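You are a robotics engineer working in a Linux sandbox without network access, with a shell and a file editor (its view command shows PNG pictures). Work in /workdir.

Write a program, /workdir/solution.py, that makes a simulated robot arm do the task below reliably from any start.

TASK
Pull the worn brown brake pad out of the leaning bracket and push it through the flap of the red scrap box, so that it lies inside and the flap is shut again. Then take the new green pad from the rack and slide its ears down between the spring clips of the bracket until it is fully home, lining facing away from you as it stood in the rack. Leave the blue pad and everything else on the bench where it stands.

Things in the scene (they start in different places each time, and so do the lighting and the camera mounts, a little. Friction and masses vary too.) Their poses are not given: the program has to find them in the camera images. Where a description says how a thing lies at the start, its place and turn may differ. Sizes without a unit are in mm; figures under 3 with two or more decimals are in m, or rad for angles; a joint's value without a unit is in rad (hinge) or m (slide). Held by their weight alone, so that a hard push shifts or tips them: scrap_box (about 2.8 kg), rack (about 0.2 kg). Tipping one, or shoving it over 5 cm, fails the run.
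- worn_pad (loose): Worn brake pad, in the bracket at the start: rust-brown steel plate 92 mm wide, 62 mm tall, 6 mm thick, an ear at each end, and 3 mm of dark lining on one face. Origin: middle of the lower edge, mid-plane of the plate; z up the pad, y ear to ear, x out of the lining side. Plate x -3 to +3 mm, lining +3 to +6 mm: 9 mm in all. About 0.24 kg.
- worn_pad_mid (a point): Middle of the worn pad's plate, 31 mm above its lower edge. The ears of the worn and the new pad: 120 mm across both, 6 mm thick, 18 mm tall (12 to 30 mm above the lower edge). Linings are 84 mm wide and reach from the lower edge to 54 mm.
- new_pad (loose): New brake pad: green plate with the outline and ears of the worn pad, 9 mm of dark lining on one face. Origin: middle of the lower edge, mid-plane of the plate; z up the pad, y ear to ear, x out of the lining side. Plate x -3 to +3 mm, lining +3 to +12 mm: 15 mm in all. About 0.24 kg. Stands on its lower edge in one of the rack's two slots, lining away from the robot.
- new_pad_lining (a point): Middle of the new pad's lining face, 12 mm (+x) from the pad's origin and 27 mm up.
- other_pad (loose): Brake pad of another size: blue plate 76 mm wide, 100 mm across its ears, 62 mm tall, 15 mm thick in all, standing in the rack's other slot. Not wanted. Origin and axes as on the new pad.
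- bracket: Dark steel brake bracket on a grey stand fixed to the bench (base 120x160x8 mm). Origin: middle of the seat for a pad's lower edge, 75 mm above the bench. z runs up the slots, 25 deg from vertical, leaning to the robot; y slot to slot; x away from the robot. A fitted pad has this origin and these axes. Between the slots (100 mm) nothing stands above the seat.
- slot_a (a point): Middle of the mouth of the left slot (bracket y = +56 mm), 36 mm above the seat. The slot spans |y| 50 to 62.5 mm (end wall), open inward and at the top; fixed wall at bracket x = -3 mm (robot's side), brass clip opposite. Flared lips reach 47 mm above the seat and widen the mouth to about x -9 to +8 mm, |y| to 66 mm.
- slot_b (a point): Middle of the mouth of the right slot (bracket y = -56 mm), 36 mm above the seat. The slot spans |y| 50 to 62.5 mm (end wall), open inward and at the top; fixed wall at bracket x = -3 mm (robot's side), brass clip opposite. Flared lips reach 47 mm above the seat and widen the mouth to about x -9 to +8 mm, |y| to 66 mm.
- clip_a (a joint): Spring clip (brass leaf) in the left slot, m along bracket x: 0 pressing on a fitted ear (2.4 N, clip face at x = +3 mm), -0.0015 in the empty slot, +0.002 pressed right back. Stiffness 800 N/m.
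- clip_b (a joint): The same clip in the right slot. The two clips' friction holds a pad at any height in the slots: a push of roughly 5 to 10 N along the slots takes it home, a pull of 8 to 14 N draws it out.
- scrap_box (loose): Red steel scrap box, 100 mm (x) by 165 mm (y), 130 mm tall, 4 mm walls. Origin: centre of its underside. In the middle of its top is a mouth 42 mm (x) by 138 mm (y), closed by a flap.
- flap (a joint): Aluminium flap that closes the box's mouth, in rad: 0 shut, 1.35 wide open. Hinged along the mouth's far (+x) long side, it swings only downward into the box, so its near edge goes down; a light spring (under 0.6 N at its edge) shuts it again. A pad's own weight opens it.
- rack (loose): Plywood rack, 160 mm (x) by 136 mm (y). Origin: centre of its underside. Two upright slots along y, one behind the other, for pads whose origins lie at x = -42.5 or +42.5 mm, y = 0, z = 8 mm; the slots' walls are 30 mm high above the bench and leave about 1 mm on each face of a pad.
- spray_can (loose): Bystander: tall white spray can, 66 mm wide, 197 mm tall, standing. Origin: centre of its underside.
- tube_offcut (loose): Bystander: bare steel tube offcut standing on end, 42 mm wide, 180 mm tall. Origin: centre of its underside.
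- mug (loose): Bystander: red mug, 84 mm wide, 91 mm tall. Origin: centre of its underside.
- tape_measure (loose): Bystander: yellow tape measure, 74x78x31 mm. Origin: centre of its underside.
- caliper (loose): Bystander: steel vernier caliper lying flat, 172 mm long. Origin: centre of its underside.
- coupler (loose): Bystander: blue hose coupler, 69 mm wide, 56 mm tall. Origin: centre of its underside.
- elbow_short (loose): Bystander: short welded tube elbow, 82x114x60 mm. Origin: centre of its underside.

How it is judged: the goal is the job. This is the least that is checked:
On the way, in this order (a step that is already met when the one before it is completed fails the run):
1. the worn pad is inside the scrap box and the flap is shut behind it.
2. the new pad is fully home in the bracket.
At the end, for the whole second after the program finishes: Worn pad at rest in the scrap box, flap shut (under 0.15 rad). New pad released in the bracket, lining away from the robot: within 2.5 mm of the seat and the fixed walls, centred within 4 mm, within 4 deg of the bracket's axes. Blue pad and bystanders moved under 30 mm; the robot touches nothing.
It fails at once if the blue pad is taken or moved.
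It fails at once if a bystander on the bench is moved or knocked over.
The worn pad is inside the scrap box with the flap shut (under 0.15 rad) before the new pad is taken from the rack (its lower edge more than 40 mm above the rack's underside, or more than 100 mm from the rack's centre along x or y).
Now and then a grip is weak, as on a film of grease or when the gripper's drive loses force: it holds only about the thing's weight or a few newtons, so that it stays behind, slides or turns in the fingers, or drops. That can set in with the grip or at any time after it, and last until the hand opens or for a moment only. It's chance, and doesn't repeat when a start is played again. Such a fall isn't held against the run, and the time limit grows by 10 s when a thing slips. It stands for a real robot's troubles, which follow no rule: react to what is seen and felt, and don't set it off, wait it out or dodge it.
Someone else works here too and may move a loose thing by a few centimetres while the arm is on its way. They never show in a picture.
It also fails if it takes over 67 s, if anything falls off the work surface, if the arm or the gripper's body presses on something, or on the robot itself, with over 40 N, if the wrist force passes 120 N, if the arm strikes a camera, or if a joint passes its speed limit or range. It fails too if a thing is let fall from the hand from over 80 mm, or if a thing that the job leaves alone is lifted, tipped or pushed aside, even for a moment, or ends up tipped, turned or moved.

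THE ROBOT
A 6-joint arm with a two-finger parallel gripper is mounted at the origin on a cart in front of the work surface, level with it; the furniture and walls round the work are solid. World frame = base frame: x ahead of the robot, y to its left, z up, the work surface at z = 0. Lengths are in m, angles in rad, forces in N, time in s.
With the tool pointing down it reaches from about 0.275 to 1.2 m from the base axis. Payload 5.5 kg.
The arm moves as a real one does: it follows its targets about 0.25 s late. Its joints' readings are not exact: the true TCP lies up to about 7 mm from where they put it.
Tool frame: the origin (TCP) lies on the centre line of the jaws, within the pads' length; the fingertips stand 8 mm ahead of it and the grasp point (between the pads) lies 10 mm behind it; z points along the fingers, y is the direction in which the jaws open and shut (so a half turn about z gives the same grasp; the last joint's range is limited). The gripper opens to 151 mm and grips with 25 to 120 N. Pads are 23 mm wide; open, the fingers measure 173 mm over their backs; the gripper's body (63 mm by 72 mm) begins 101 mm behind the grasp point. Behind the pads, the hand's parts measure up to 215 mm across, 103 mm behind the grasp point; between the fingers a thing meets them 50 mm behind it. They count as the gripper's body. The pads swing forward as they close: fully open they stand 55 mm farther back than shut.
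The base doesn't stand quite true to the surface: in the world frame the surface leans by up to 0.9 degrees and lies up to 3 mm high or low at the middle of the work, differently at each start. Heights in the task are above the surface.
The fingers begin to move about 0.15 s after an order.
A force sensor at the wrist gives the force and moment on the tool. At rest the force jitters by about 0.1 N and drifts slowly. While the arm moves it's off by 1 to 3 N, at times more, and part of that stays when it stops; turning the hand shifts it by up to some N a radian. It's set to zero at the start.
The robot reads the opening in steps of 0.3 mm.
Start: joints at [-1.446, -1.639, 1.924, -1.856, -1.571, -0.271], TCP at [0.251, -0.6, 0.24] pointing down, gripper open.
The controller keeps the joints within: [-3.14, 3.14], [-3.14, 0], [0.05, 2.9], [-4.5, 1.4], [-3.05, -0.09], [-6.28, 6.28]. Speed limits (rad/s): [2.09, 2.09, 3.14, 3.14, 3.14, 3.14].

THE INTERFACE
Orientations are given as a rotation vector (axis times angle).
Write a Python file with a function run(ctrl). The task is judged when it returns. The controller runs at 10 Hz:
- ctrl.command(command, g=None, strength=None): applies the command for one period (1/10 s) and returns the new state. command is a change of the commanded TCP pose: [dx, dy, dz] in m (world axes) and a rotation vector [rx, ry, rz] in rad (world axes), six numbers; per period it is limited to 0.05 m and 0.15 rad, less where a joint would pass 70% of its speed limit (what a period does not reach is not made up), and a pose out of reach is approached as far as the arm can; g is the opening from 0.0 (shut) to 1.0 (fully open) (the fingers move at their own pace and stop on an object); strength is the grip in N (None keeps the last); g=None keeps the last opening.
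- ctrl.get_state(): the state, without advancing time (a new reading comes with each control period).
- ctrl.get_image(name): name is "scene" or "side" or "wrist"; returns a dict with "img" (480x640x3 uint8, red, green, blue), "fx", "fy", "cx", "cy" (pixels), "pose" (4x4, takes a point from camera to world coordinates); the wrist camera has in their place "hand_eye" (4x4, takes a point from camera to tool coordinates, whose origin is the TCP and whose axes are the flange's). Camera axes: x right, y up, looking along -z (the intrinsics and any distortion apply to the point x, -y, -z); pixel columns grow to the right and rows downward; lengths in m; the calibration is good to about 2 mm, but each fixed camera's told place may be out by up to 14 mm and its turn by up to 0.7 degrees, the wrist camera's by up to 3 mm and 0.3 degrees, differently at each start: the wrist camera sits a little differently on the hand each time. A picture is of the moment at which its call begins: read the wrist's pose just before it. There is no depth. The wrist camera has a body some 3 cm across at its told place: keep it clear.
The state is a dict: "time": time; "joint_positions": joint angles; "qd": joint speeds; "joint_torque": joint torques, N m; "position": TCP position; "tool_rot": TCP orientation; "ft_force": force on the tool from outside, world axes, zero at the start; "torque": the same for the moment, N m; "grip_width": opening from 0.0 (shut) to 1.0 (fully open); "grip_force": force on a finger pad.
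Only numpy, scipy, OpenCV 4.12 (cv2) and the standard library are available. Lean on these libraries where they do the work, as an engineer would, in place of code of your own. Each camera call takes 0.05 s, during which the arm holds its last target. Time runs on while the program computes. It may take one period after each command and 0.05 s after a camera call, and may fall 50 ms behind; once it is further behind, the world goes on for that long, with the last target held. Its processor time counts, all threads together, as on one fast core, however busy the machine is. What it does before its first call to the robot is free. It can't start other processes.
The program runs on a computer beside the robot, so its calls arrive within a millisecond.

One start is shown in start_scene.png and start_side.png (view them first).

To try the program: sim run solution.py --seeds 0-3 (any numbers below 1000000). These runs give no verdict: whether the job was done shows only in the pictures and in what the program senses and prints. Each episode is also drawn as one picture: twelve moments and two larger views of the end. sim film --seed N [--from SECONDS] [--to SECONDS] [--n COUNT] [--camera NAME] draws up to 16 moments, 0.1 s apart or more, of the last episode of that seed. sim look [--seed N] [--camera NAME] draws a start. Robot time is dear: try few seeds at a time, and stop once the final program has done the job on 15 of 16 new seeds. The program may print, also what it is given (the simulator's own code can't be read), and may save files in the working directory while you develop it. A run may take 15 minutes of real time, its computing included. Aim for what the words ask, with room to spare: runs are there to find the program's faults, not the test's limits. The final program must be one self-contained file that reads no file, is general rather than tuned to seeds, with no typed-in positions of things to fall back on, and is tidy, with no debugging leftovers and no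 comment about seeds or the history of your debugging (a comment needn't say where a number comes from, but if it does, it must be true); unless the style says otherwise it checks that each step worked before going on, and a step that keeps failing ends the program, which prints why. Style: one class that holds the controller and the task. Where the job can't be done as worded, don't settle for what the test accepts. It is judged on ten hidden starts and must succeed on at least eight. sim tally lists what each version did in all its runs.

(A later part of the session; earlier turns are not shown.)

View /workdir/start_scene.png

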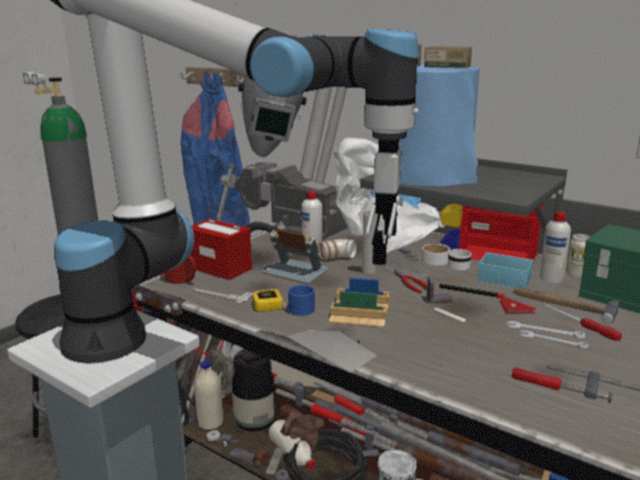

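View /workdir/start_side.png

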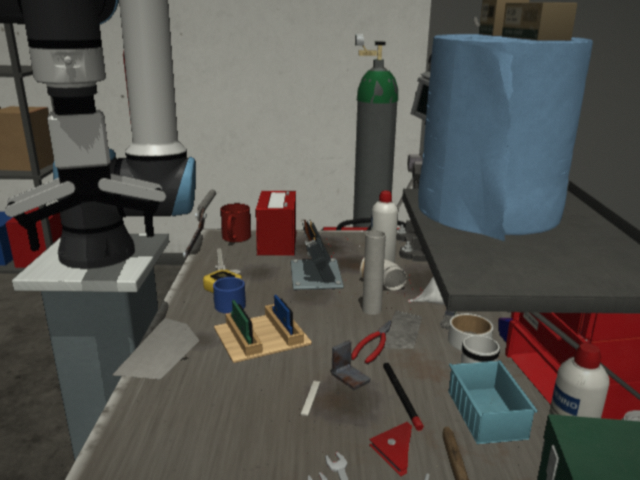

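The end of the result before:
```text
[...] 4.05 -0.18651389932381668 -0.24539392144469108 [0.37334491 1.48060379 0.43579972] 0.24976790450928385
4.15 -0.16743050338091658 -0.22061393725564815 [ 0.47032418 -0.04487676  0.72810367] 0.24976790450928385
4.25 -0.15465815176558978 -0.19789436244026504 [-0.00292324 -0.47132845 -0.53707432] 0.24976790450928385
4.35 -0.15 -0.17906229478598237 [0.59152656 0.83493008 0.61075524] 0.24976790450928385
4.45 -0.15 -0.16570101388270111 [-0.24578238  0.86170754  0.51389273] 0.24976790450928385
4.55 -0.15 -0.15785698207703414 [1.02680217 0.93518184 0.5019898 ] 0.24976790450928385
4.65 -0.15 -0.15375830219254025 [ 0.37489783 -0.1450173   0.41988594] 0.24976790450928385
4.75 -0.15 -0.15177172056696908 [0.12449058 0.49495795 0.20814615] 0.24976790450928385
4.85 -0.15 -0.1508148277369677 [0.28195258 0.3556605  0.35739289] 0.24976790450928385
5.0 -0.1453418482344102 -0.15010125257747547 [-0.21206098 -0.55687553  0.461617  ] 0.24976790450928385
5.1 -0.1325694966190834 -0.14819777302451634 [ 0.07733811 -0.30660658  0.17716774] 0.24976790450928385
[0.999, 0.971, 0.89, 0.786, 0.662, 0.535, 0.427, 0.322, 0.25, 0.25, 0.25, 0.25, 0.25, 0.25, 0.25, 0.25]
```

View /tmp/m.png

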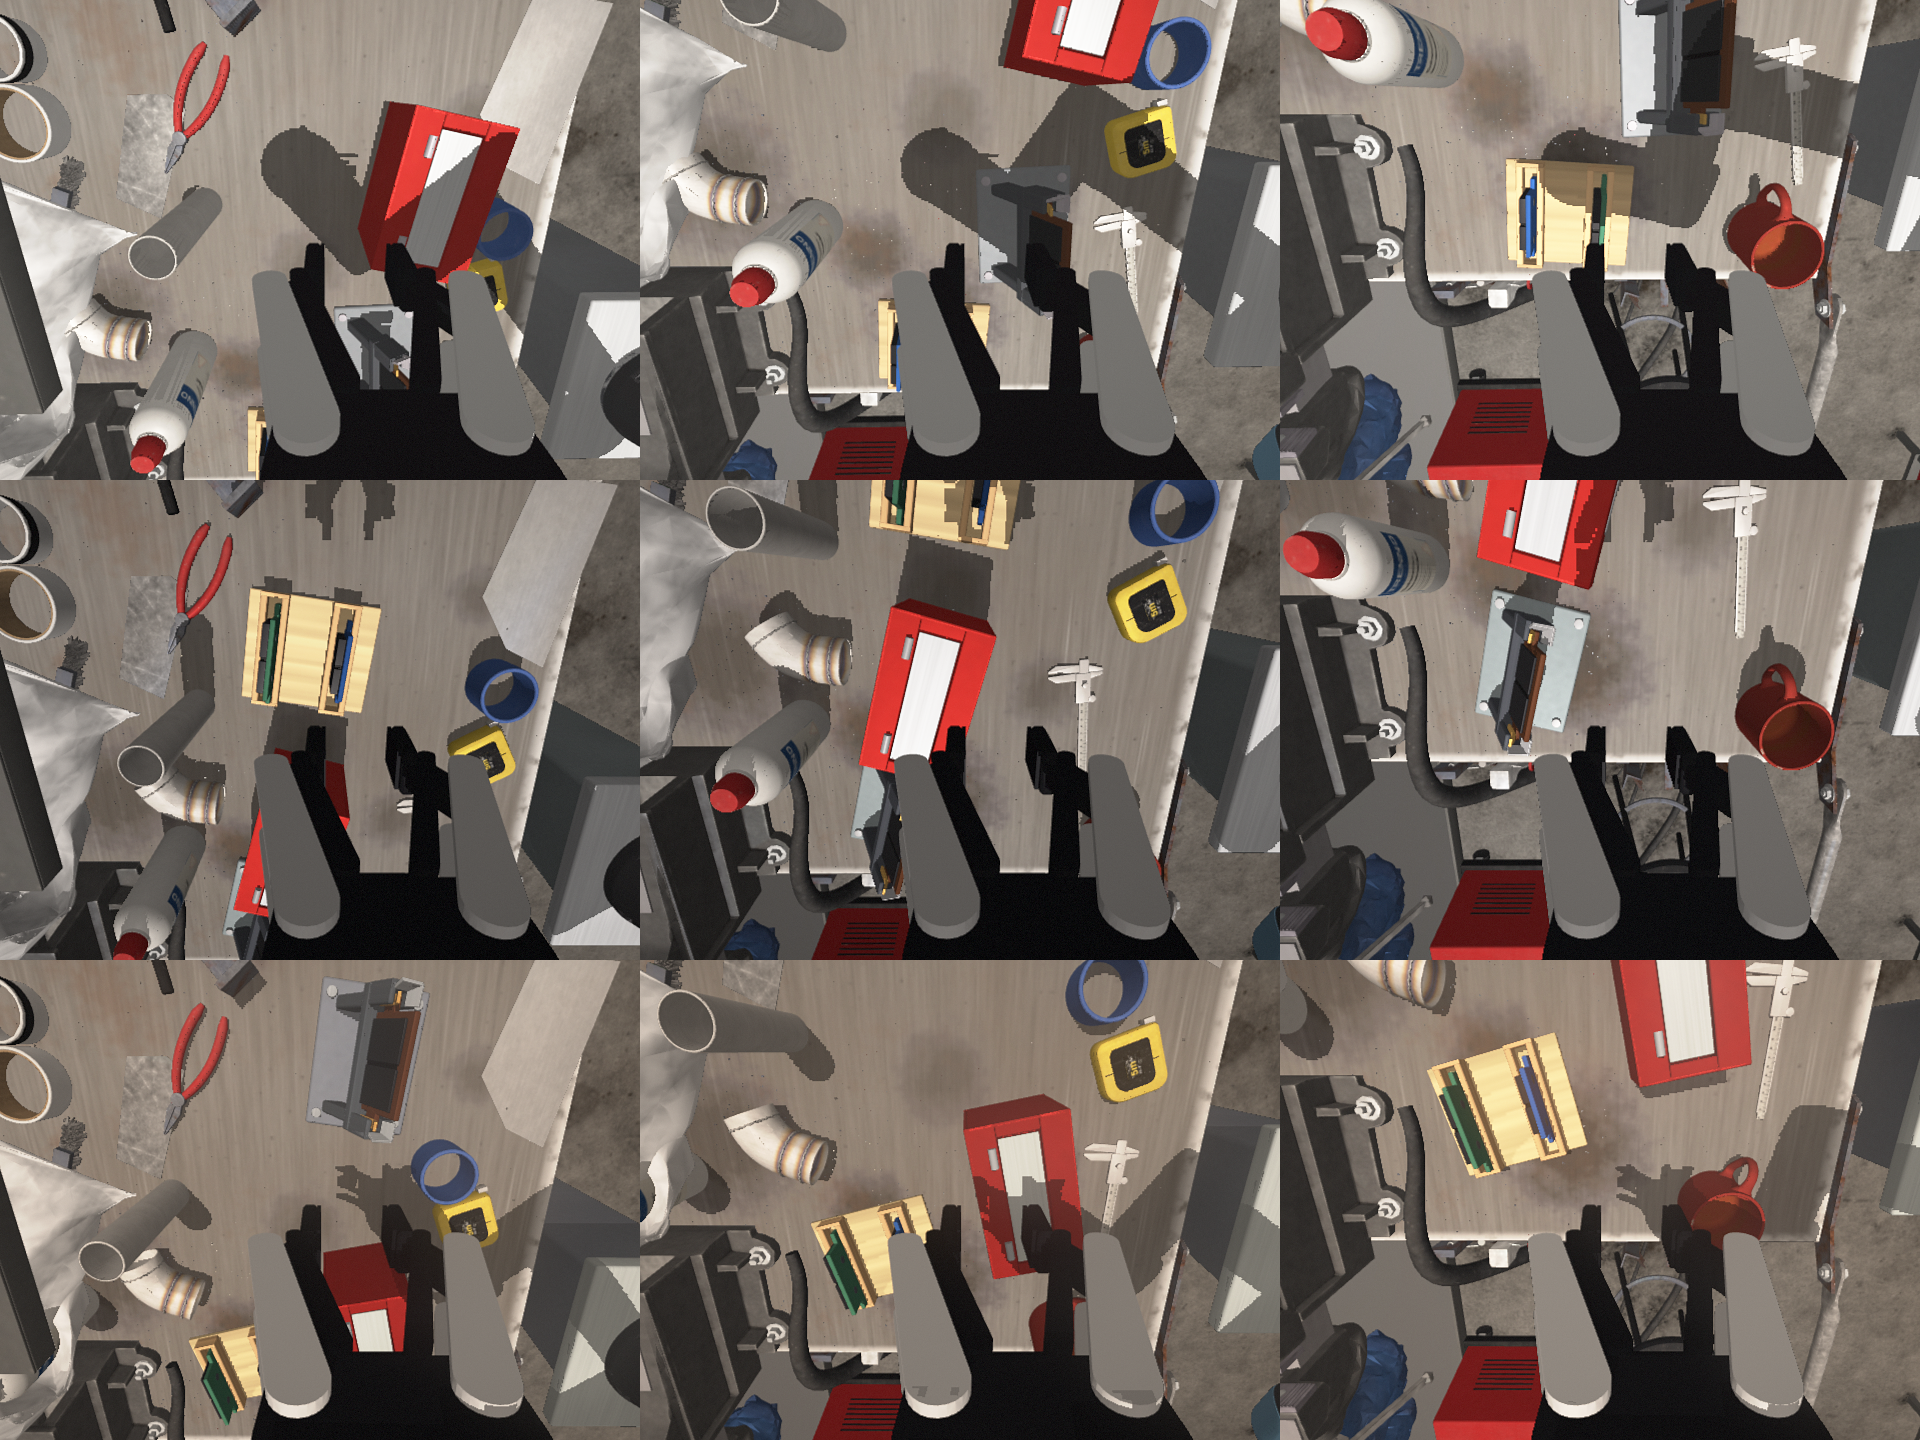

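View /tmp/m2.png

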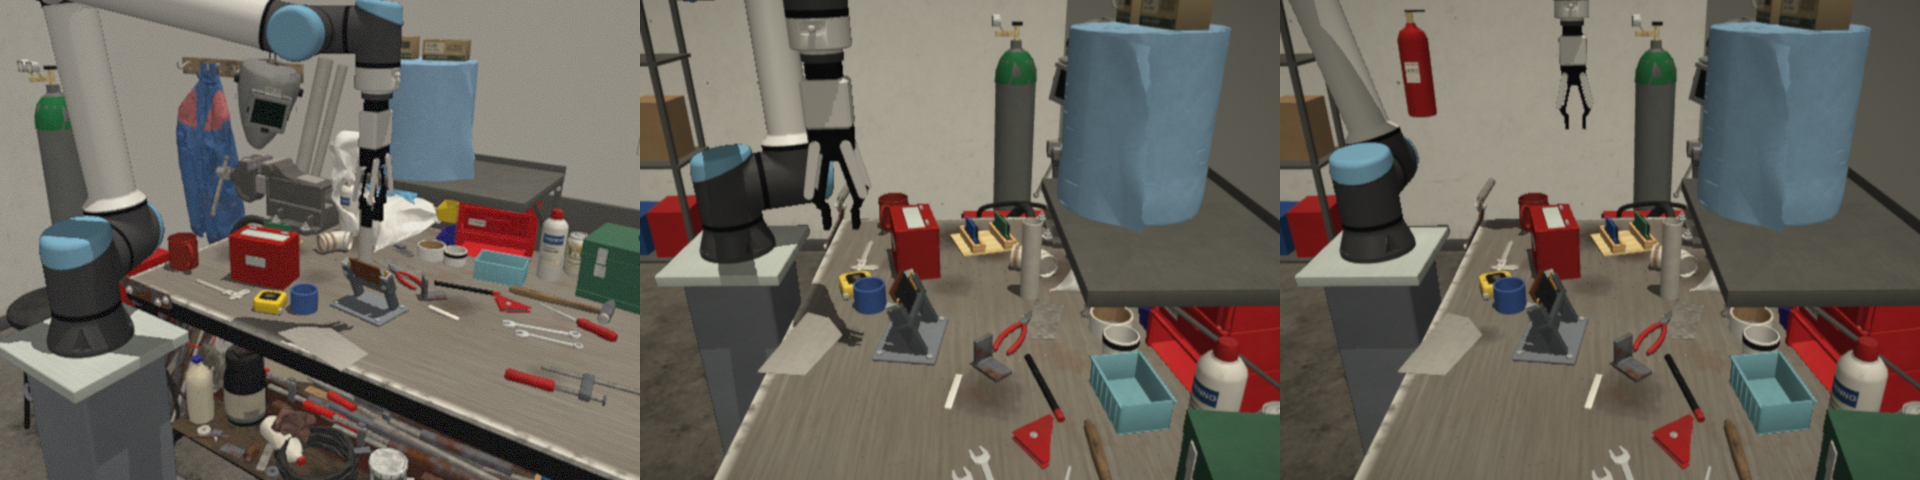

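```bash
cd /workdir; cat > dev/geo.py <<'E'
import numpy as np,pickle,glob,cv2
from scipy.spatial.transform import Rotation as Rot
np.set_printoptions(precision=4,suppress=True,linewidth=200)
def T(s):
    if 'pose' in s: return s['pose']
    M=np.eye(4); M[:3,:3]=Rot.from_rotvec(s['state']['tool_rot']).as_matrix(); M[:3,3]=s['state']['position']; return M@s['hand_eye']
def bp(s,u,v,z):
    M=T(s); d=M[:3,:3]@[(u-s['cx'])/s['fx'],-(v-s['cy'])/s['fy'],-1]; return M[:3,3]+d*(z-M[2,3])/d[2]
E
python3 -c "
import sys; sys.path.insert(0,'dev')
from geo import *
sh,_=pickle.load(open(sorted(glob.glob('data/s_*'))[2],'rb')); w=[s for s in sh if s['name']=='wrist']
print([bp(w[0],u,v,.008) for u,v in((322,18),(306,160),(412,175))], bp(w[0],410,100,.13))
print(bp(w[1],385,210,.13),bp(w[2],170,130,.07),bp(w[2],198,205,.07))
"
```

```text
[array([ 0.5495, -0.5242,  0.008 ]), array([ 0.5696, -0.3685,  0.008 ]), array([ 0.4357, -0.3497,  0.008 ])] [ 0.4714 -0.4413  0.13  ]
[ 0.4883 -0.1399  0.13  ] [ 0.7112 -0.0103  0.07  ] [0.691 0.072 0.07 ]
```

```bash
cd /workdir; cat dev/base.py > dev/p2.py; cat >> dev/p2.py <<'E'
def view(b,tgt,yaw,tilt,roll,dist,off=0.07):
    R=Rot.from_euler('z',yaw,degrees=True)*DOWN*Rot.from_euler('yx',[tilt,roll],degrees=True)
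    p=np.array(tgt)-R.apply([off,0,dist]); b.move(p,R,wait=6); b.shot(); print(p,b.s['position'],b.s['joint_positions'])
def run(ctrl):
    b=B(ctrl)
    b.move([0.42,-0.47,0.26],DOWN,g=0.0,wait=6); b.shot(); b.shot('side')
    t=[0.485,-0.435,0.10]
    view(b,t,-7,0,0,0.09,0.04)
    view(b,t,-7,0,-25,0.10,0.04)
    view(b,t,-7,0,25,0.10,0.04)
    view(b,t,-97,0,0,0.10,0.03)
    view(b,t,-97,-35,0,0.07,0.05)
    view(b,t,-97,25,0,0.12,0.04)
    b.move([0.5,-0.4,0.28],DOWN)
    b.move([0.5,-0.1,0.28],DOWN)
    view(b,[0.488,-0.14,0.13],10,0,0,0.08,0.07)
    b.move([0.6,0.05,0.28],DOWN)
    t=[0.70,0.03,0.04]
    view(b,t,-75,-20,0,0.12,0.05)
    view(b,t,15,0,0,0.10,0.05)
    pickle.dump((b.shots,b.log),open(f'data/c1.pkl','wb'))
E
sim run dev/p2.py --seeds 1;python3 -c "
import cv2,numpy as np,pickle,glob
sh,log=pickle.load(open('data/c1.pkl','rb'))
w=[s['img'][...,::-1] for s in sh if s['name']=='wrist'][1:]
cv2.imwrite('/tmp/m.png',np.vstack([np.hstack(w[i:i+3]) for i in (0,3,6)]))
cv2.imwrite('/tmp/m2.png',np.hstack([cv2.resize(sh[1]['img'][60:300,120:280,::-1],None,fx=4,fy=4,interpolation=cv2.INTER_CUBIC),cv2.resize(sh[0]['img'][...,::-1],None,fx=2,fy=2)]))
"
```

View /tmp/m.png

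View /tmp/m2.png

```text
seed 1: ran (32.05 s)
  peaks (forces smoothed over 0.04 s; joint_speed as a share of its limit): {'wrist_N': 1.62, 'joint_speed': 0.29}
  printed:
    [ 0.4899 -0.3953  0.19  ] [ 0.4896 -0.3956  0.1903] [-0.9597 -1.6458  2.0229 -1.9478 -1.5708  0.7327]
    [ 0.5318 -0.4004  0.1906] [ 0.5317 -0.4004  0.1906] [-0.7596 -1.3355  1.6733 -1.5511 -1.8242  0.9795]
    [ 0.4479 -0.3901  0.1906] [ 0.448  -0.3901  0.1906] [-1.2986 -1.9143  2.3356 -2.1688 -1.1707  0.4304]
    [ 0.5148 -0.4387  0.2   ] [ 0.5148 -0.4386  0.2   ] [-0.9659 -1.5716  1.9337 -1.933  -1.5708  2.2973]
    [ 0.4858 -0.4351  0.186 ] [ 0.4858 -0.4351  0.186 ] [-1.3644 -1.8243  2.3643 -2.3325 -0.9979  1.9649]
    [ 0.5713 -0.4456  0.1919] [ 0.5713 -0.4456  0.1918] [-0.7659 -1.245   1.5526 -1.522  -1.8268  2.5443]
    [ 0.4758 -0.0711  0.21  ] [ 0.476  -0.0713  0.2106] [-0.5185 -1.9416  2.2074 -1.8365 -1.5708  0.8793]
    [0.7057 0.0315 0.1699] [0.7057 0.0316 0.1699] [-0.3121 -1.666   2.1951 -2.3964 -1.384   2.595 ]
    [0.6871 0.0783 0.14  ] [0.6871 0.0783 0.14  ] [-0.141  -1.5034  1.9778 -2.0452 -1.5707  1.1685]
seed 1 drawn, picture: /workdir/pics/film_5_1.png
1 run
```

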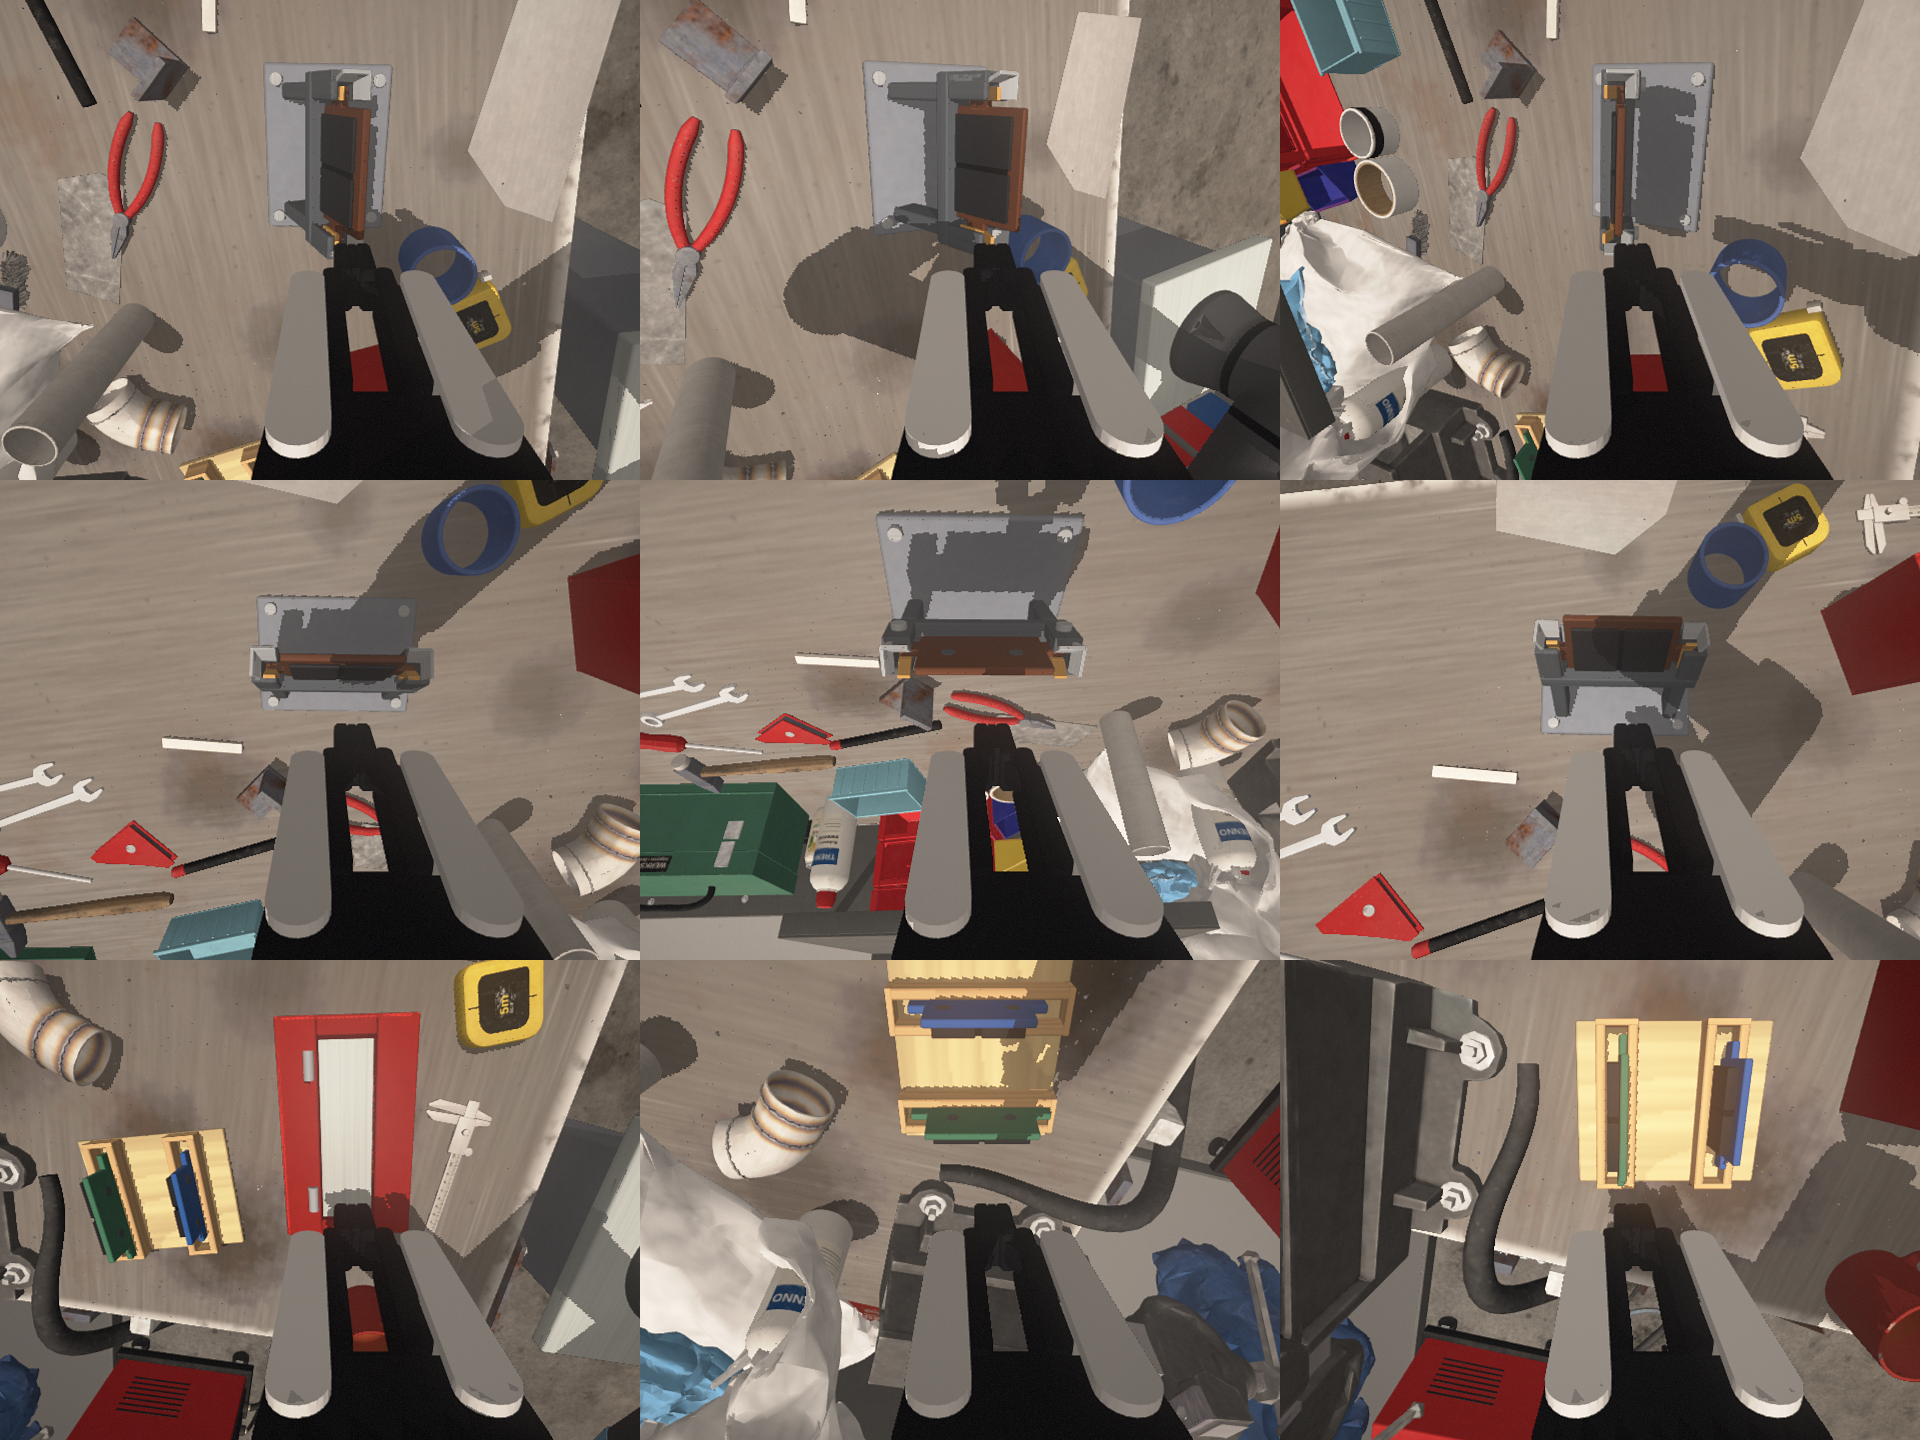

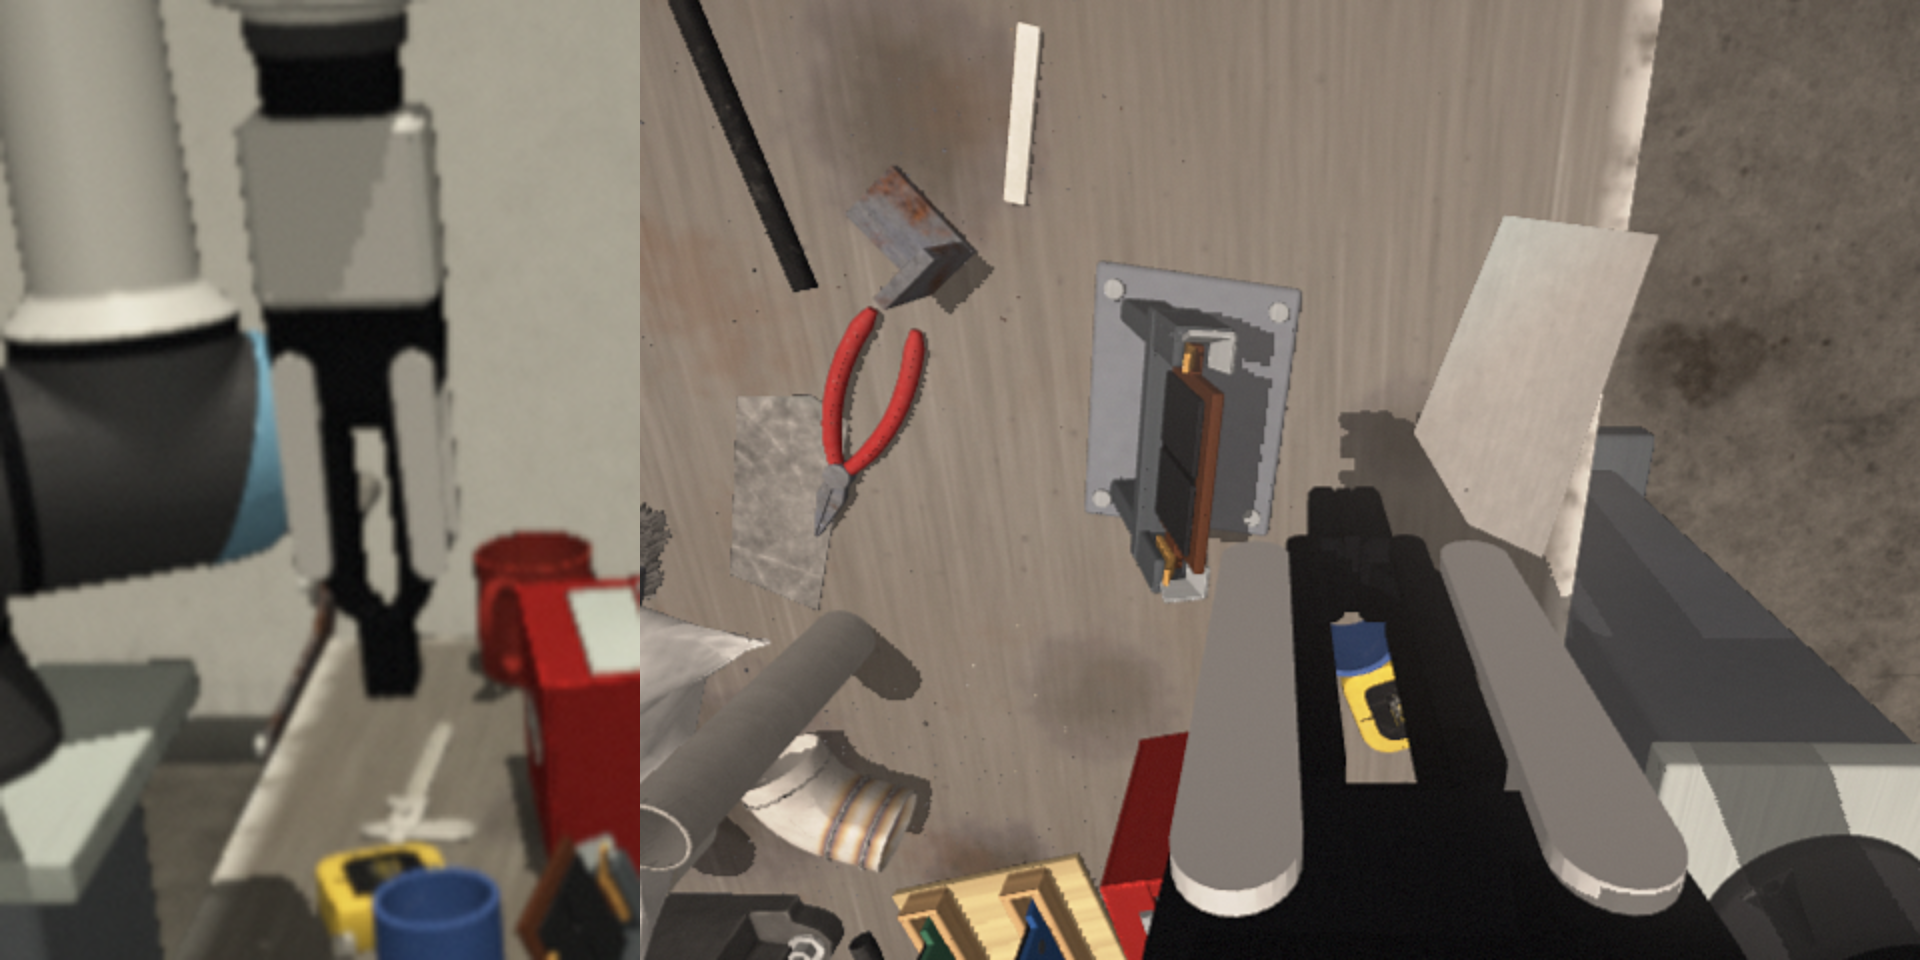

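```bash
cd /workdir; cat > dev/vis.py <<'E'
from types import SimpleNamespace

import cv2
import numpy as np
from scipy.spatial.transform import Rotation

MM = 1e-3
X, Y, Z = np.eye(3)


# ---------------------------------------------------------------- poses (4x4)

def pose(position=(0, 0, 0), rotvec=(0, 0, 0)):
    out = np.eye(4)
    out[:3, :3] = Rotation.from_rotvec(rotvec).as_matrix()
    out[:3, 3] = position
    return out


def inv(a):
    return np.linalg.inv(a)


def apply(a, points):
    return np.asarray(points) @ a[:3, :3].T + a[:3, 3]


def shifted(a, offset):
    """Pose a, moved along the world axes."""
    return pose(offset) @ a


def turn_between(a, b):
    """Rotation vector, in world axes, that turns pose a into pose b."""
    return Rotation.from_matrix(b[:3, :3] @ a[:3, :3].T).as_rotvec()


def stepped(a, step):
    """Pose a, moved by step[:3] and turned about its origin by step[3:] (world axes)."""
    out = pose(rotvec=step[3:]) @ a
    out[:3, 3] = a[:3, 3] + step[:3]
    return out


def difference(a, b):
    """The step that takes pose a to pose b."""
    return np.r_[b[:3, 3] - a[:3, 3], turn_between(a, b)]


# ---------------------------------------------------------------- models

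PLAIN, PAINTED, UNKNOWN = range(3)
HSV_RANGES = {
    "brown": [((5, 100, 20), (13, 255, 255))],
    "green": [((50, 70, 15), (88, 255, 255))],
    "red": [((0, 110, 25), (4, 255, 255)), ((172, 110, 25), (180, 255, 255))],
}


def make_model(colour, blocks, spacing):
    """A thing made of blocks (kind, x range, y range, z range; mm), with points along their edges."""
    spans = np.array([b[1:] for b in blocks], float) * MM
    kinds = np.array([b[0] for b in blocks])
    points, tangents = [], []
    for span in spans[kinds != UNKNOWN]:
        for i in range(3):
            j, k = (i + 1) % 3, (i + 2) % 3
            count = max(2, round((span[i, 1] - span[i, 0]) / spacing))
            for a in span[j]:
                for b in span[k]:
                    edge = np.empty((count, 3))
                    edge[:, i] = np.linspace(*span[i], count + 2)[1:-1]
                    edge[:, j], edge[:, k] = a, b
                    points.append(edge)
                    tangents.append(np.tile(np.eye(3)[i], (count, 1)))
    return SimpleNamespace(colour=colour, spans=spans, kinds=kinds,
                           points=np.vstack(points), tangents=np.vstack(tangents))


def pad_model(colour, lining, surroundings=()):
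    blocks = [(PAINTED, (-3, 3), (-46, 46), (0, 62)),
              (PAINTED, (-3, 3), (-60, 60), (12, 30)),
              (PLAIN, (3, 3 + lining), (-42, 42), (0, 54))]
    return make_model(colour, blocks + [(UNKNOWN, *s) for s in surroundings], 3 * MM)


BRACKET_PARTS = [((-12, 14), (48, 70), (-10, 48)), ((-12, 14), (-70, -48), (-10, 48)),
                 ((-14, 20), (-70, 70), (-20, 2))]
RACK_PARTS = [((-12, 21), (-68, 68), (-8, 23))]
WORN_FITTED = pad_model("brown", 3, BRACKET_PARTS)
NEW_RACKED = pad_model("green", 9, RACK_PARTS)
BOX = make_model("red", [(PAINTED, (-50, 50), (-82.5, 82.5), (0, 130)),
                         (PLAIN, (-21, 21), (-69, 69), (130, 130.01))], 6 * MM)


# ---------------------------------------------------------------- vision

def colour_mask(shot, colour):
    if colour not in shot.masks:
        mask = sum(cv2.inRange(shot.hsv, low, high) for low, high in HSV_RANGES[colour])
        shot.masks[colour] = cv2.GaussianBlur(mask, (3, 3), 0.7)
    return shot.masks[colour]


def project(shot, points):
    local = apply(inv(shot.camera), points)
    return local[:, :2] / local[:, 2:] * shot.focal + shot.centre


def rays(shot, pixels):
    return np.c_[(pixels - shot.centre) / shot.focal, np.ones(len(pixels))] @ shot.camera[:3, :3].T


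def on_plane(shot, pixels, height):
    """Where the rays through the pixels meet a level plane."""
    ray, eye = rays(shot, pixels), shot.camera[:3, 3]
    return eye + ray * ((height - eye[2]) / ray[:, 2:])


def kind_seen(model, where, shot, pixels):
    """The kind of the model's first block along the ray through each pixel."""
    ray = rays(shot, pixels) @ where[:3, :3] + 1e-12
    eye = apply(inv(where), shot.camera[:3, 3])
    a = (model.spans[:, :, 0] - eye) / ray[:, None]
    b = (model.spans[:, :, 1] - eye) / ray[:, None]
    enter, leave = np.minimum(a, b).max(2), np.maximum(a, b).min(2)
    enter[enter > leave] = np.inf
    return np.where(np.isfinite(enter.min(1)), model.kinds[enter.argmin(1)], PLAIN)


def outline(model, where, shot):
    """Model points on the visible border of the paint, and the outward normals in the picture."""
    pixels = project(shot, apply(where, model.points))
    along = project(shot, apply(where, model.points + model.tangents * MM)) - pixels
    normals = along[:, ::-1] * (1, -1) / (np.linalg.norm(along, axis=1, keepdims=True) + 1e-9)
    cols, rows = np.round(pixels).astype(int).T
    keep = (cols > 3) & (cols < shot.free.shape[1] - 4) & (rows > 3) & (rows < shot.free.shape[0] - 4)
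    keep[keep] = shot.free[rows[keep], cols[keep]] > 0
    points, pixels, normals = model.points[keep], pixels[keep], normals[keep]
    kinds = np.array([kind_seen(model, where, shot, pixels + d * normals) for d in (-2, -0.05, 0.05, 2)]).T
    outward = (kinds == (PAINTED, PAINTED, PLAIN, PLAIN)).all(1)
    inward = (kinds == (PLAIN, PLAIN, PAINTED, PAINTED)).all(1)
    normals[inward] *= -1
    return points[outward | inward], normals[outward | inward]


def border_offsets(mask, pixels, normals, reach):
    """Distance along each normal to the nearest place where the paint ends; inf if there is none."""
    steps = np.arange(-reach, reach + 0.5)
    grid = (pixels[:, None] + steps[:, None] * normals[:, None]).astype(np.float32)
    level = cv2.remap(mask, grid, None, cv2.INTER_LINEAR) - 127.5
    ends = (level[:, :-1] > 0) & (level[:, 1:] < 0)
    offsets = np.where(ends, steps[:-1] + level[:, :-1] / np.maximum(level[:, :-1] - level[:, 1:], 1), np.inf)
    return offsets[np.arange(len(pixels)), np.abs(offsets).argmin(1)]


def fit(model, guess, shots, spread, reaches=(24, 16, 10, 6, 4, 3, 3)):
    """Fit the model's outline to the shots; spread is how far the guess may be out, per axis.

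    Returns the pose and the share of the outline that was found where the pose puts it.
    """
    where, prior, share = guess, np.diag(1 / np.square(spread)), 0.0
    for reach in reaches:
        slopes, offsets = [], []
        for shot in shots:
            points, normals = outline(model, where, shot)
            if len(points) == 0:
                continue
            points = apply(where, points)
            pixels = project(shot, points)
            slope = np.stack([((project(shot, points + axis * 1e-5) - pixels) * normals).sum(1) / 1e-5
                              for axis in np.eye(3)], 1)
            slopes.append(np.c_[slope, np.cross(points - where[:3, 3], slope)])
            offsets.append(border_offsets(colour_mask(shot, model.colour), pixels, normals, reach))
        if sum(map(len, offsets)) < 12:
            return where, 0.0
        slopes, offsets = np.vstack(slopes), np.concatenate(offsets)
        share = np.mean(np.abs(offsets) < 1.5)
        found = np.isfinite(offsets)
        slopes, offsets, step = slopes[found], offsets[found], np.zeros(6)
        for scale in (reach / 2, reach / 3, reach / 4):
            weights = 0.3 / (1 + np.square((offsets - slopes @ step) / scale)) ** 2 / max(1, reach / 4) ** 2
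            weighted = slopes.T * weights
            step = np.linalg.solve(weighted @ slopes + prior, weighted @ offsets + prior @ difference(where, guess))
        where = stepped(where, step)
    return where, share
E
cat > dev/dbg.py <<'E'
def mk(s):
    t=pose(s['state']['position'],s['state']['tool_rot']); free=np.full((480,640),255,np.uint8)
    cv2.fillPoly(free,[np.array([(280,236),(425,236),(500,265),(570,480),(235,480),(240,265)])],0)
    return SimpleNamespace(img=s['img'],hsv=cv2.cvtColor(s['img'],cv2.COLOR_RGB2HSV),masks={},camera=t@s['hand_eye']@np.diag([1,-1,-1,1.]),focal=np.array([s['fx'],s['fy']]),centre=np.array([s['cx'],s['cy']]),free=free)
def draw(model,where,shot,k=4,half=80):
    im=cv2.resize(shot.img[...,::-1],None,fx=k,fy=k,interpolation=cv2.INTER_NEAREST)
    m=cv2.resize(colour_mask(shot,model.colour),None,fx=k,fy=k)>127
    cv2.drawContours(im,cv2.findContours(m.astype(np.uint8),cv2.RETR_LIST,cv2.CHAIN_APPROX_NONE)[0],-1,(255,0,255),1)
    p,n=outline(model,where,shot); uv=project(shot,apply(where,p))
    for u in uv: cv2.circle(im,tuple(((u+.5)*k).astype(int)),2,(0,255,255),-1)
    c=project(shot,apply(where,[model.spans[0].mean(1)]))[0]
    return cv2.getRectSubPix(im,(2*half*k,2*half*k),tuple(np.clip(c*k,0,[639*k,479*k]).astype(float)))
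def show(w):
    return f"{w[:3,3]*1e3} ypr {Rotation.from_matrix(w[:3,:3]).as_euler('ZYX',degrees=True)}"
np.set_printoptions(precision=2,suppress=True,linewidth=200)
E
cat dev/vis.py dev/dbg.py > /tmp/t.py; cat >> /tmp/t.py <<'E'
import pickle,time
sh,_=pickle.load(open('data/c1.pkl','rb')); w=[mk(s) for s in sh if s['name']=='wrist']
sp=np.array([.03,.03,.008,.01,.01,.3]); ims=[]
g=pose([.5,-.435,.075],Z*-0.1)@pose(rotvec=-Y*np.radians(25))
for i in range(7):
    t=time.process_time(); p,sc=fit(WORN_FITTED,g,[w[i]],sp); print(i,show(p),sc,time.process_time()-t); ims.append(draw(WORN_FITTED,p,w[i],3))
for ii in ([0,1],[1,2],[1,3],[2,3],range(7)):
    p,sc=fit(WORN_FITTED,g,[w[i] for i in ii],sp); print(ii,show(p),sc)
g=pose([.695,.03,.008],Z*0.25)
for i in (7,8,9):
    p,sc=fit(NEW_RACKED,g,[w[i]],sp); print(i,show(p),sc); ims.append(draw(NEW_RACKED,p,w[i],3))
p,sc=fit(BOX,pose([.488,-.14,0],Z*.17),[w[7]],sp); print(show(p),sc); ims.append(draw(BOX,p,w[7],2,120))
ims.append(ims[0]*0)
cv2.imwrite('/tmp/m.png',np.vstack([np.hstack(ims[i:i+4]) for i in (0,4,8)]))
E
python3 /tmp/t.py
```

View /tmp/m.png

```text
0 [ 502.4  -434.87   74.91] ypr [ -7.74 -25.     0.01] 1.0 0.016668105999999905
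1 [ 500.73 -436.31   67.95] ypr [ -7.8  -24.97  -0.06] 0.8936170212765957 0.02055162799999999
2 [ 493.9  -435.01   68.06] ypr [ -8.01 -24.98  -0.04] 0.897196261682243 0.019704077999999958
3 [ 503.72 -437.54   75.11] ypr [ -7.73 -24.92  -0.05] 1.0 0.020072416000000093
4 [ 502.87 -441.16   75.16] ypr [ -8.28 -24.96   0.01] 0.725 0.01931389699999997
5 [ 507.21 -435.88   75.6 ] ypr [ -6.99 -25.     0.  ] 1.0 0.019424601000000097
6 [ 496.57 -440.77   66.5 ] ypr [ -7.97 -24.98  -0.05] 0.9595959595959596 0.018746356999999936
[0, 1] [ 501.89 -437.1    79.94] ypr [ -7.9  -24.96  -0.06] 0.8396946564885496
[1, 2] [ 501.94 -437.05   80.66] ypr [ -8.02 -24.95   0.01] 0.7609756097560976
[1, 3] [ 501.78 -437.13   79.61] ypr [ -7.9  -24.87  -0.05] 0.851063829787234
[2, 3] [ 501.57 -436.76   80.16] ypr [ -8.05 -24.87  -0.03] 0.8205128205128205
range(0, 7) [ 501.   -440.67   80.03] ypr [ -7.53 -24.66  -0.45] 0.7670682730923695
7 [706.94  33.41   6.51] ypr [15.05  0.01 -0.02] 1.0
8 [705.9   27.67   8.18] ypr [15.05  0.    0.  ] 0.7428571428571429
9 [695.  30.   8.] ypr [14.32  0.    0.  ] 0.0
[ 489.89 -139.62    3.73] ypr [11.45 -0.1   0.01] 0.4581005586592179
```

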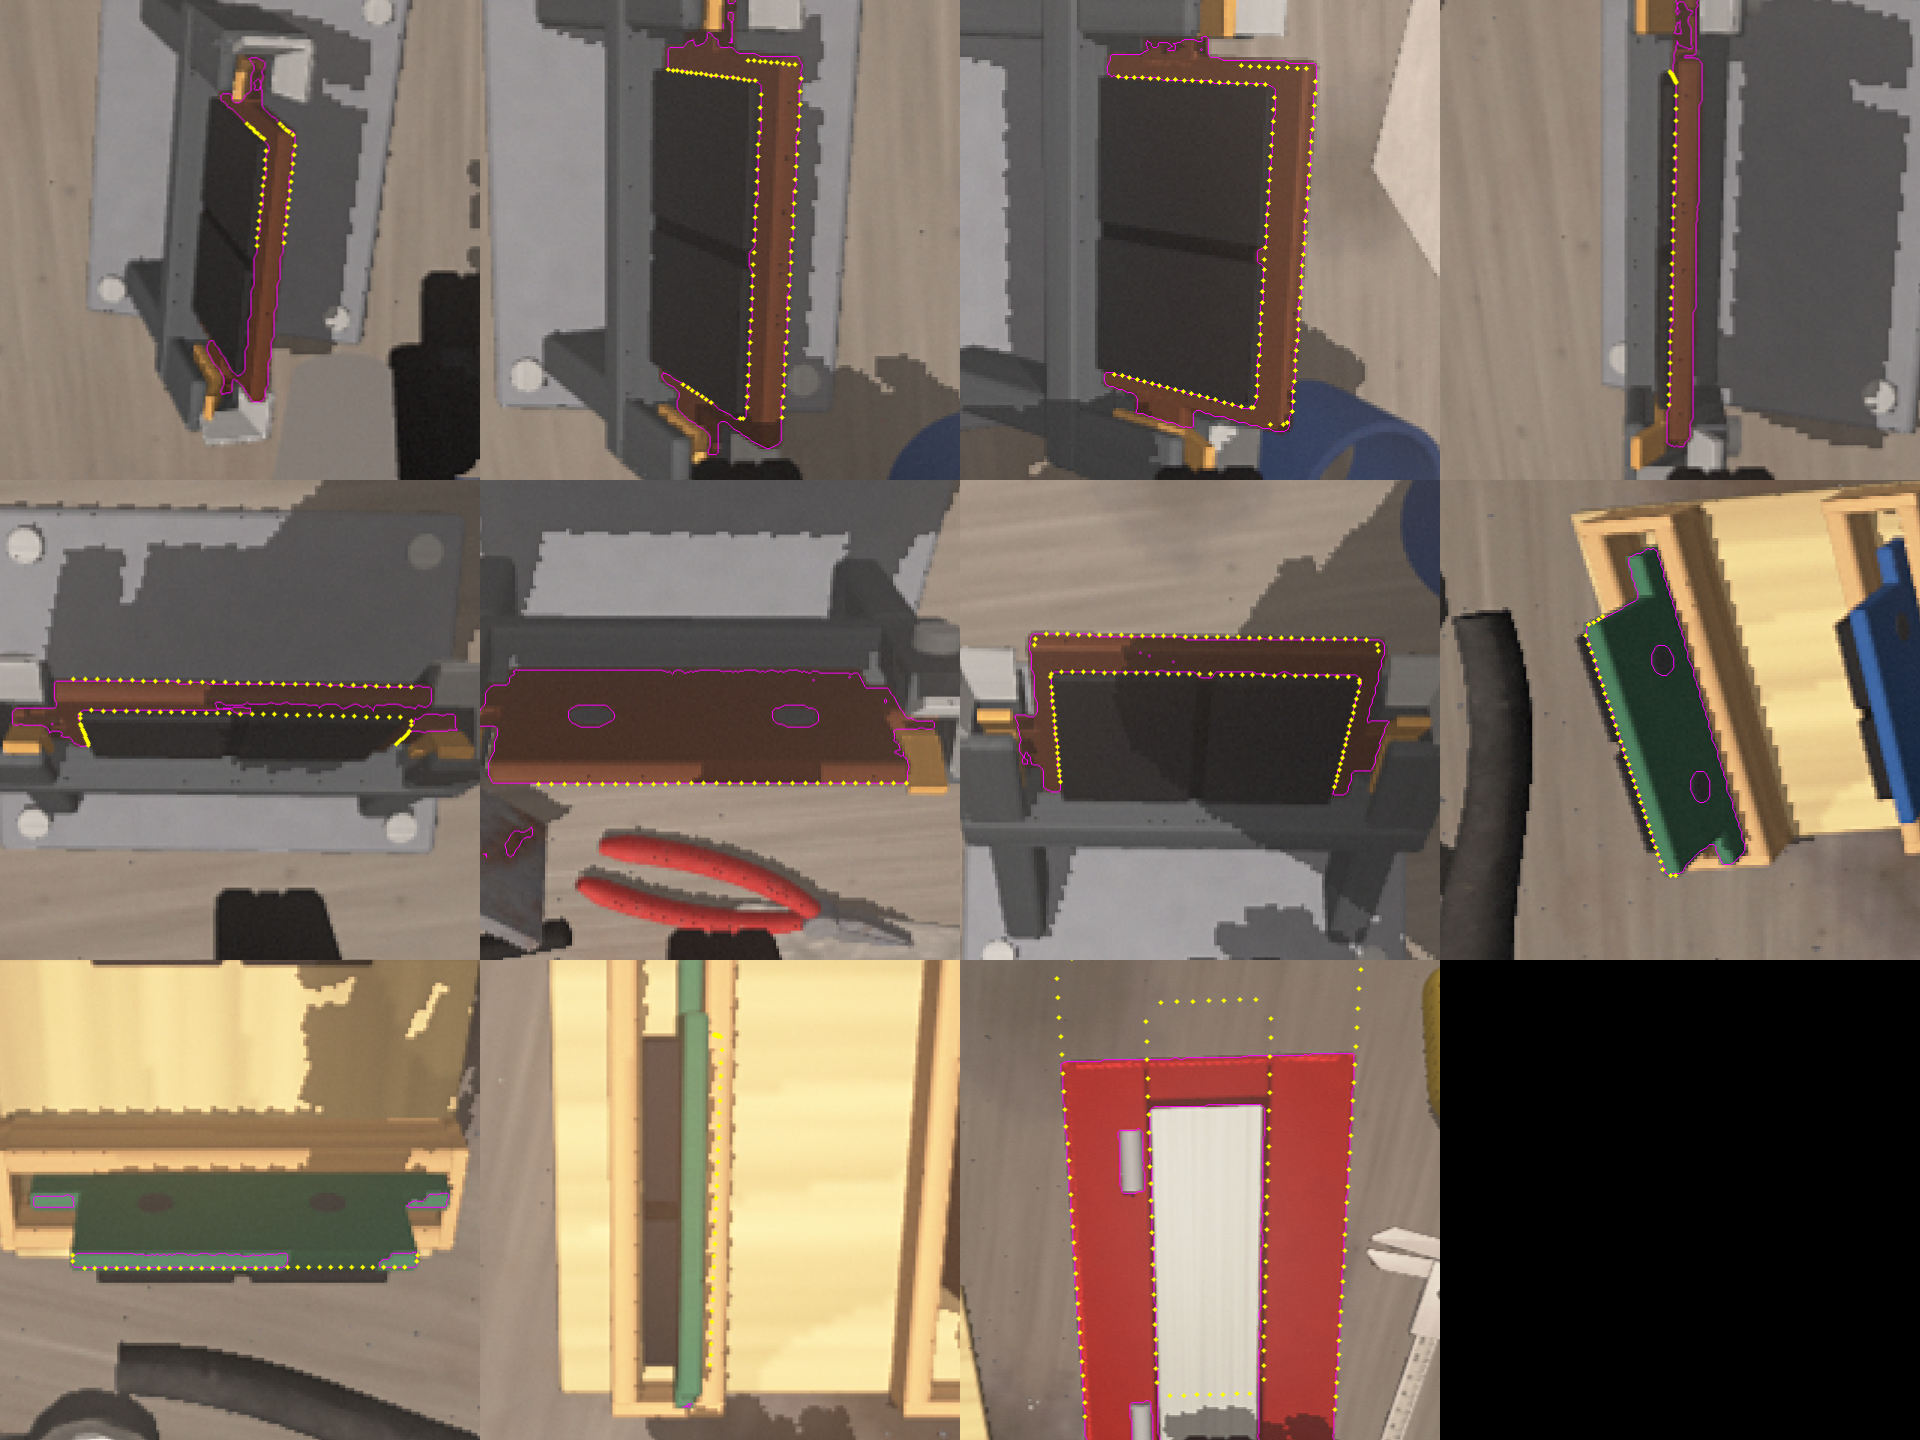

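```bash
cd /workdir; cat dev/vis.py dev/dbg.py > /tmp/t.py; cat >> /tmp/t.py <<'E'
import pickle,time
sh,_=pickle.load(open('data/c1.pkl','rb')); w=[mk(s) for s in sh if s['name']=='wrist']
print(w[8].img[125:190:3,330].tolist()); print(w[8].img[157,300:360:4].tolist())
print(w[9].img[130,322:360].tolist())
print(w[1].img[170,335:378].tolist())
print(w[4].img[165:200,365].tolist())
print(w[7].img[150,310:325].tolist(),w[7].img[150,368:380].tolist(),w[7].img[70:84,345].tolist())
print(w[1].img[255,328:382].tolist())
for i in range(len(w)): print(w[i].img[255,350])
E
python3 /tmp/t.py
```

```text
[[249, 227, 162], [155, 128, 91], [148, 114, 79], [151, 115, 80], [147, 115, 81], [220, 170, 115], [240, 195, 133], [186, 141, 96], [82, 88, 65], [80, 87, 64], [78, 85, 63], [78, 85, 64], [78, 85, 65], [75, 84, 64], [71, 82, 61], [71, 82, 63], [76, 96, 72], [97, 138, 104], [87, 115, 89], [71, 63, 57], [154, 137, 122], [147, 132, 116]]
[[77, 84, 64], [78, 86, 64], [83, 72, 64], [81, 72, 62], [82, 72, 64], [77, 85, 64], [79, 85, 64], [78, 85, 63], [77, 87, 66], [77, 85, 63], [78, 87, 66], [77, 86, 64], [75, 84, 63], [75, 84, 62], [76, 86, 64]]
[[244, 203, 139], [241, 196, 134], [223, 170, 117], [168, 129, 90], [153, 123, 88], [116, 91, 69], [110, 87, 74], [115, 93, 78], [115, 93, 77], [114, 91, 74], [114, 90, 76], [114, 91, 74], [116, 91, 76], [116, 91, 77], [116, 92, 77], [116, 91, 74], [115, 90, 75], [108, 82, 64], [119, 126, 93], [129, 149, 109], [133, 159, 117], [134, 159, 118], [133, 158, 117], [132, 156, 117], [132, 157, 115], [127, 145, 107], [127, 113, 82], [166, 123, 86], [249, 205, 139], [251, 220, 150], [248, 213, 144], [245, 204, 140], [243, 200, 137], [232, 182, 124], [189, 143, 98], [251, 229, 162], [254, 238, 175], [252, 234, 172]]
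[[45, 41, 41], [43, 39, 39], [44, 39, 40], [43, 40, 39], [42, 38, 37], [40, 36, 36], [45, 41, 40], [41, 39, 38], [48, 45, 44], [47, 43, 43], [49, 46, 46], [52, 48, 46], [52, 49, 48], [51, 47, 48], [53, 50, 48], [48, 44, 44], [57, 53, 54], [60, 55, 55], [55, 52, 52], [61, 51, 45], [86, 57, 47], [88, 58, 44], [89, 59, 46], [86, 58, 44], [85, 57, 44], [98, 62, 49], [113, 71, 53], [112, 71, 53], [108, 67, 51], [108, 68, 52], [106, 67, 52], [106, 65, 48], [84, 64, 55], [84, 79, 80], [87, 84, 85], [88, 85, 85], [89, 83, 84], [86, 81, 82], [83, 79, 81], [138, 136, 135], [148, 145, 143], [147, 145, 144], [145, 143, 142]]
[[85, 82, 82], [84, 81, 83], [82, 80, 81], [82, 80, 81], [84, 82, 81], [86, 84, 83], [83, 83, 83], [85, 83, 83], [90, 87, 87], [75, 63, 60], [70, 48, 40], [74, 50, 41], [73, 50, 41], [74, 51, 42], [75, 51, 41], [76, 54, 43], [70, 48, 39], [57, 40, 34], [55, 40, 34], [52, 40, 34], [46, 39, 39], [47, 44, 45], [48, 44, 43], [44, 43, 40], [38, 38, 37], [42, 37, 38], [43, 39, 38], [43, 41, 41], [42, 39, 38], [43, 38, 40], [44, 41, 39], [43, 39, 38], [41, 38, 36], [42, 40, 39], [42, 40, 36]]
[[176, 65, 59], [178, 67, 62], [175, 66, 60], [175, 66, 60], [175, 66, 61], [177, 71, 64], [177, 68, 62], [158, 66, 61], [113, 59, 54], [97, 53, 48], [193, 186, 173], [225, 221, 204], [225, 220, 207], [223, 218, 204], [223, 218, 203]] [[225, 220, 206], [225, 220, 206], [224, 219, 205], [224, 221, 205], [177, 138, 128], [178, 76, 69], [130, 64, 58], [109, 60, 55], [152, 69, 63], [174, 70, 65], [177, 71, 66], [177, 73, 67]] [[171, 63, 58], [172, 64, 58], [174, 65, 60], [161, 63, 57], [142, 63, 57], [104, 55, 49], [108, 56, 52], [109, 53, 48], [111, 67, 62], [206, 196, 184], [225, 221, 208], [225, 220, 207], [225, 219, 207], [223, 218, 205]]
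[[96, 95, 94], [104, 103, 103], [127, 126, 126], [122, 121, 120], [183, 178, 170], [110, 106, 102], [34, 32, 32], [29, 25, 25], [32, 31, 29], [29, 30, 28], [32, 29, 27], [30, 27, 27], [29, 28, 26], [33, 30, 29], [32, 28, 28], [29, 27, 28], [30, 27, 25], [32, 30, 29], [31, 29, 29], [30, 27, 26], [30, 27, 26], [30, 28, 25], [33, 29, 28], [31, 26, 25], [33, 29, 27], [30, 29, 27], [31, 29, 29], [32, 28, 27], [31, 28, 28], [32, 29, 26], [30, 28, 28], [33, 29, 28], [30, 30, 29], [29, 27, 26], [32, 31, 29], [30, 29, 29], [29, 25, 24], [31, 28, 29], [31, 29, 28], [30, 28, 28], [30, 26, 27], [29, 29, 27], [32, 29, 28], [25, 22, 21], [58, 52, 48], [86, 76, 70], [88, 79, 72], [85, 76, 68], [84, 76, 68], [85, 76, 68], [86, 77, 70], [86, 77, 69], [88, 78, 71], [87, 78, 71]]
[32 28 30]
[33 29 28]
[28 22 24]
[38 33 33]
[39 35 33]
[44 35 33]
[39 36 36]
[45 35 33]
[34 31 29]
[55 45 38]
```

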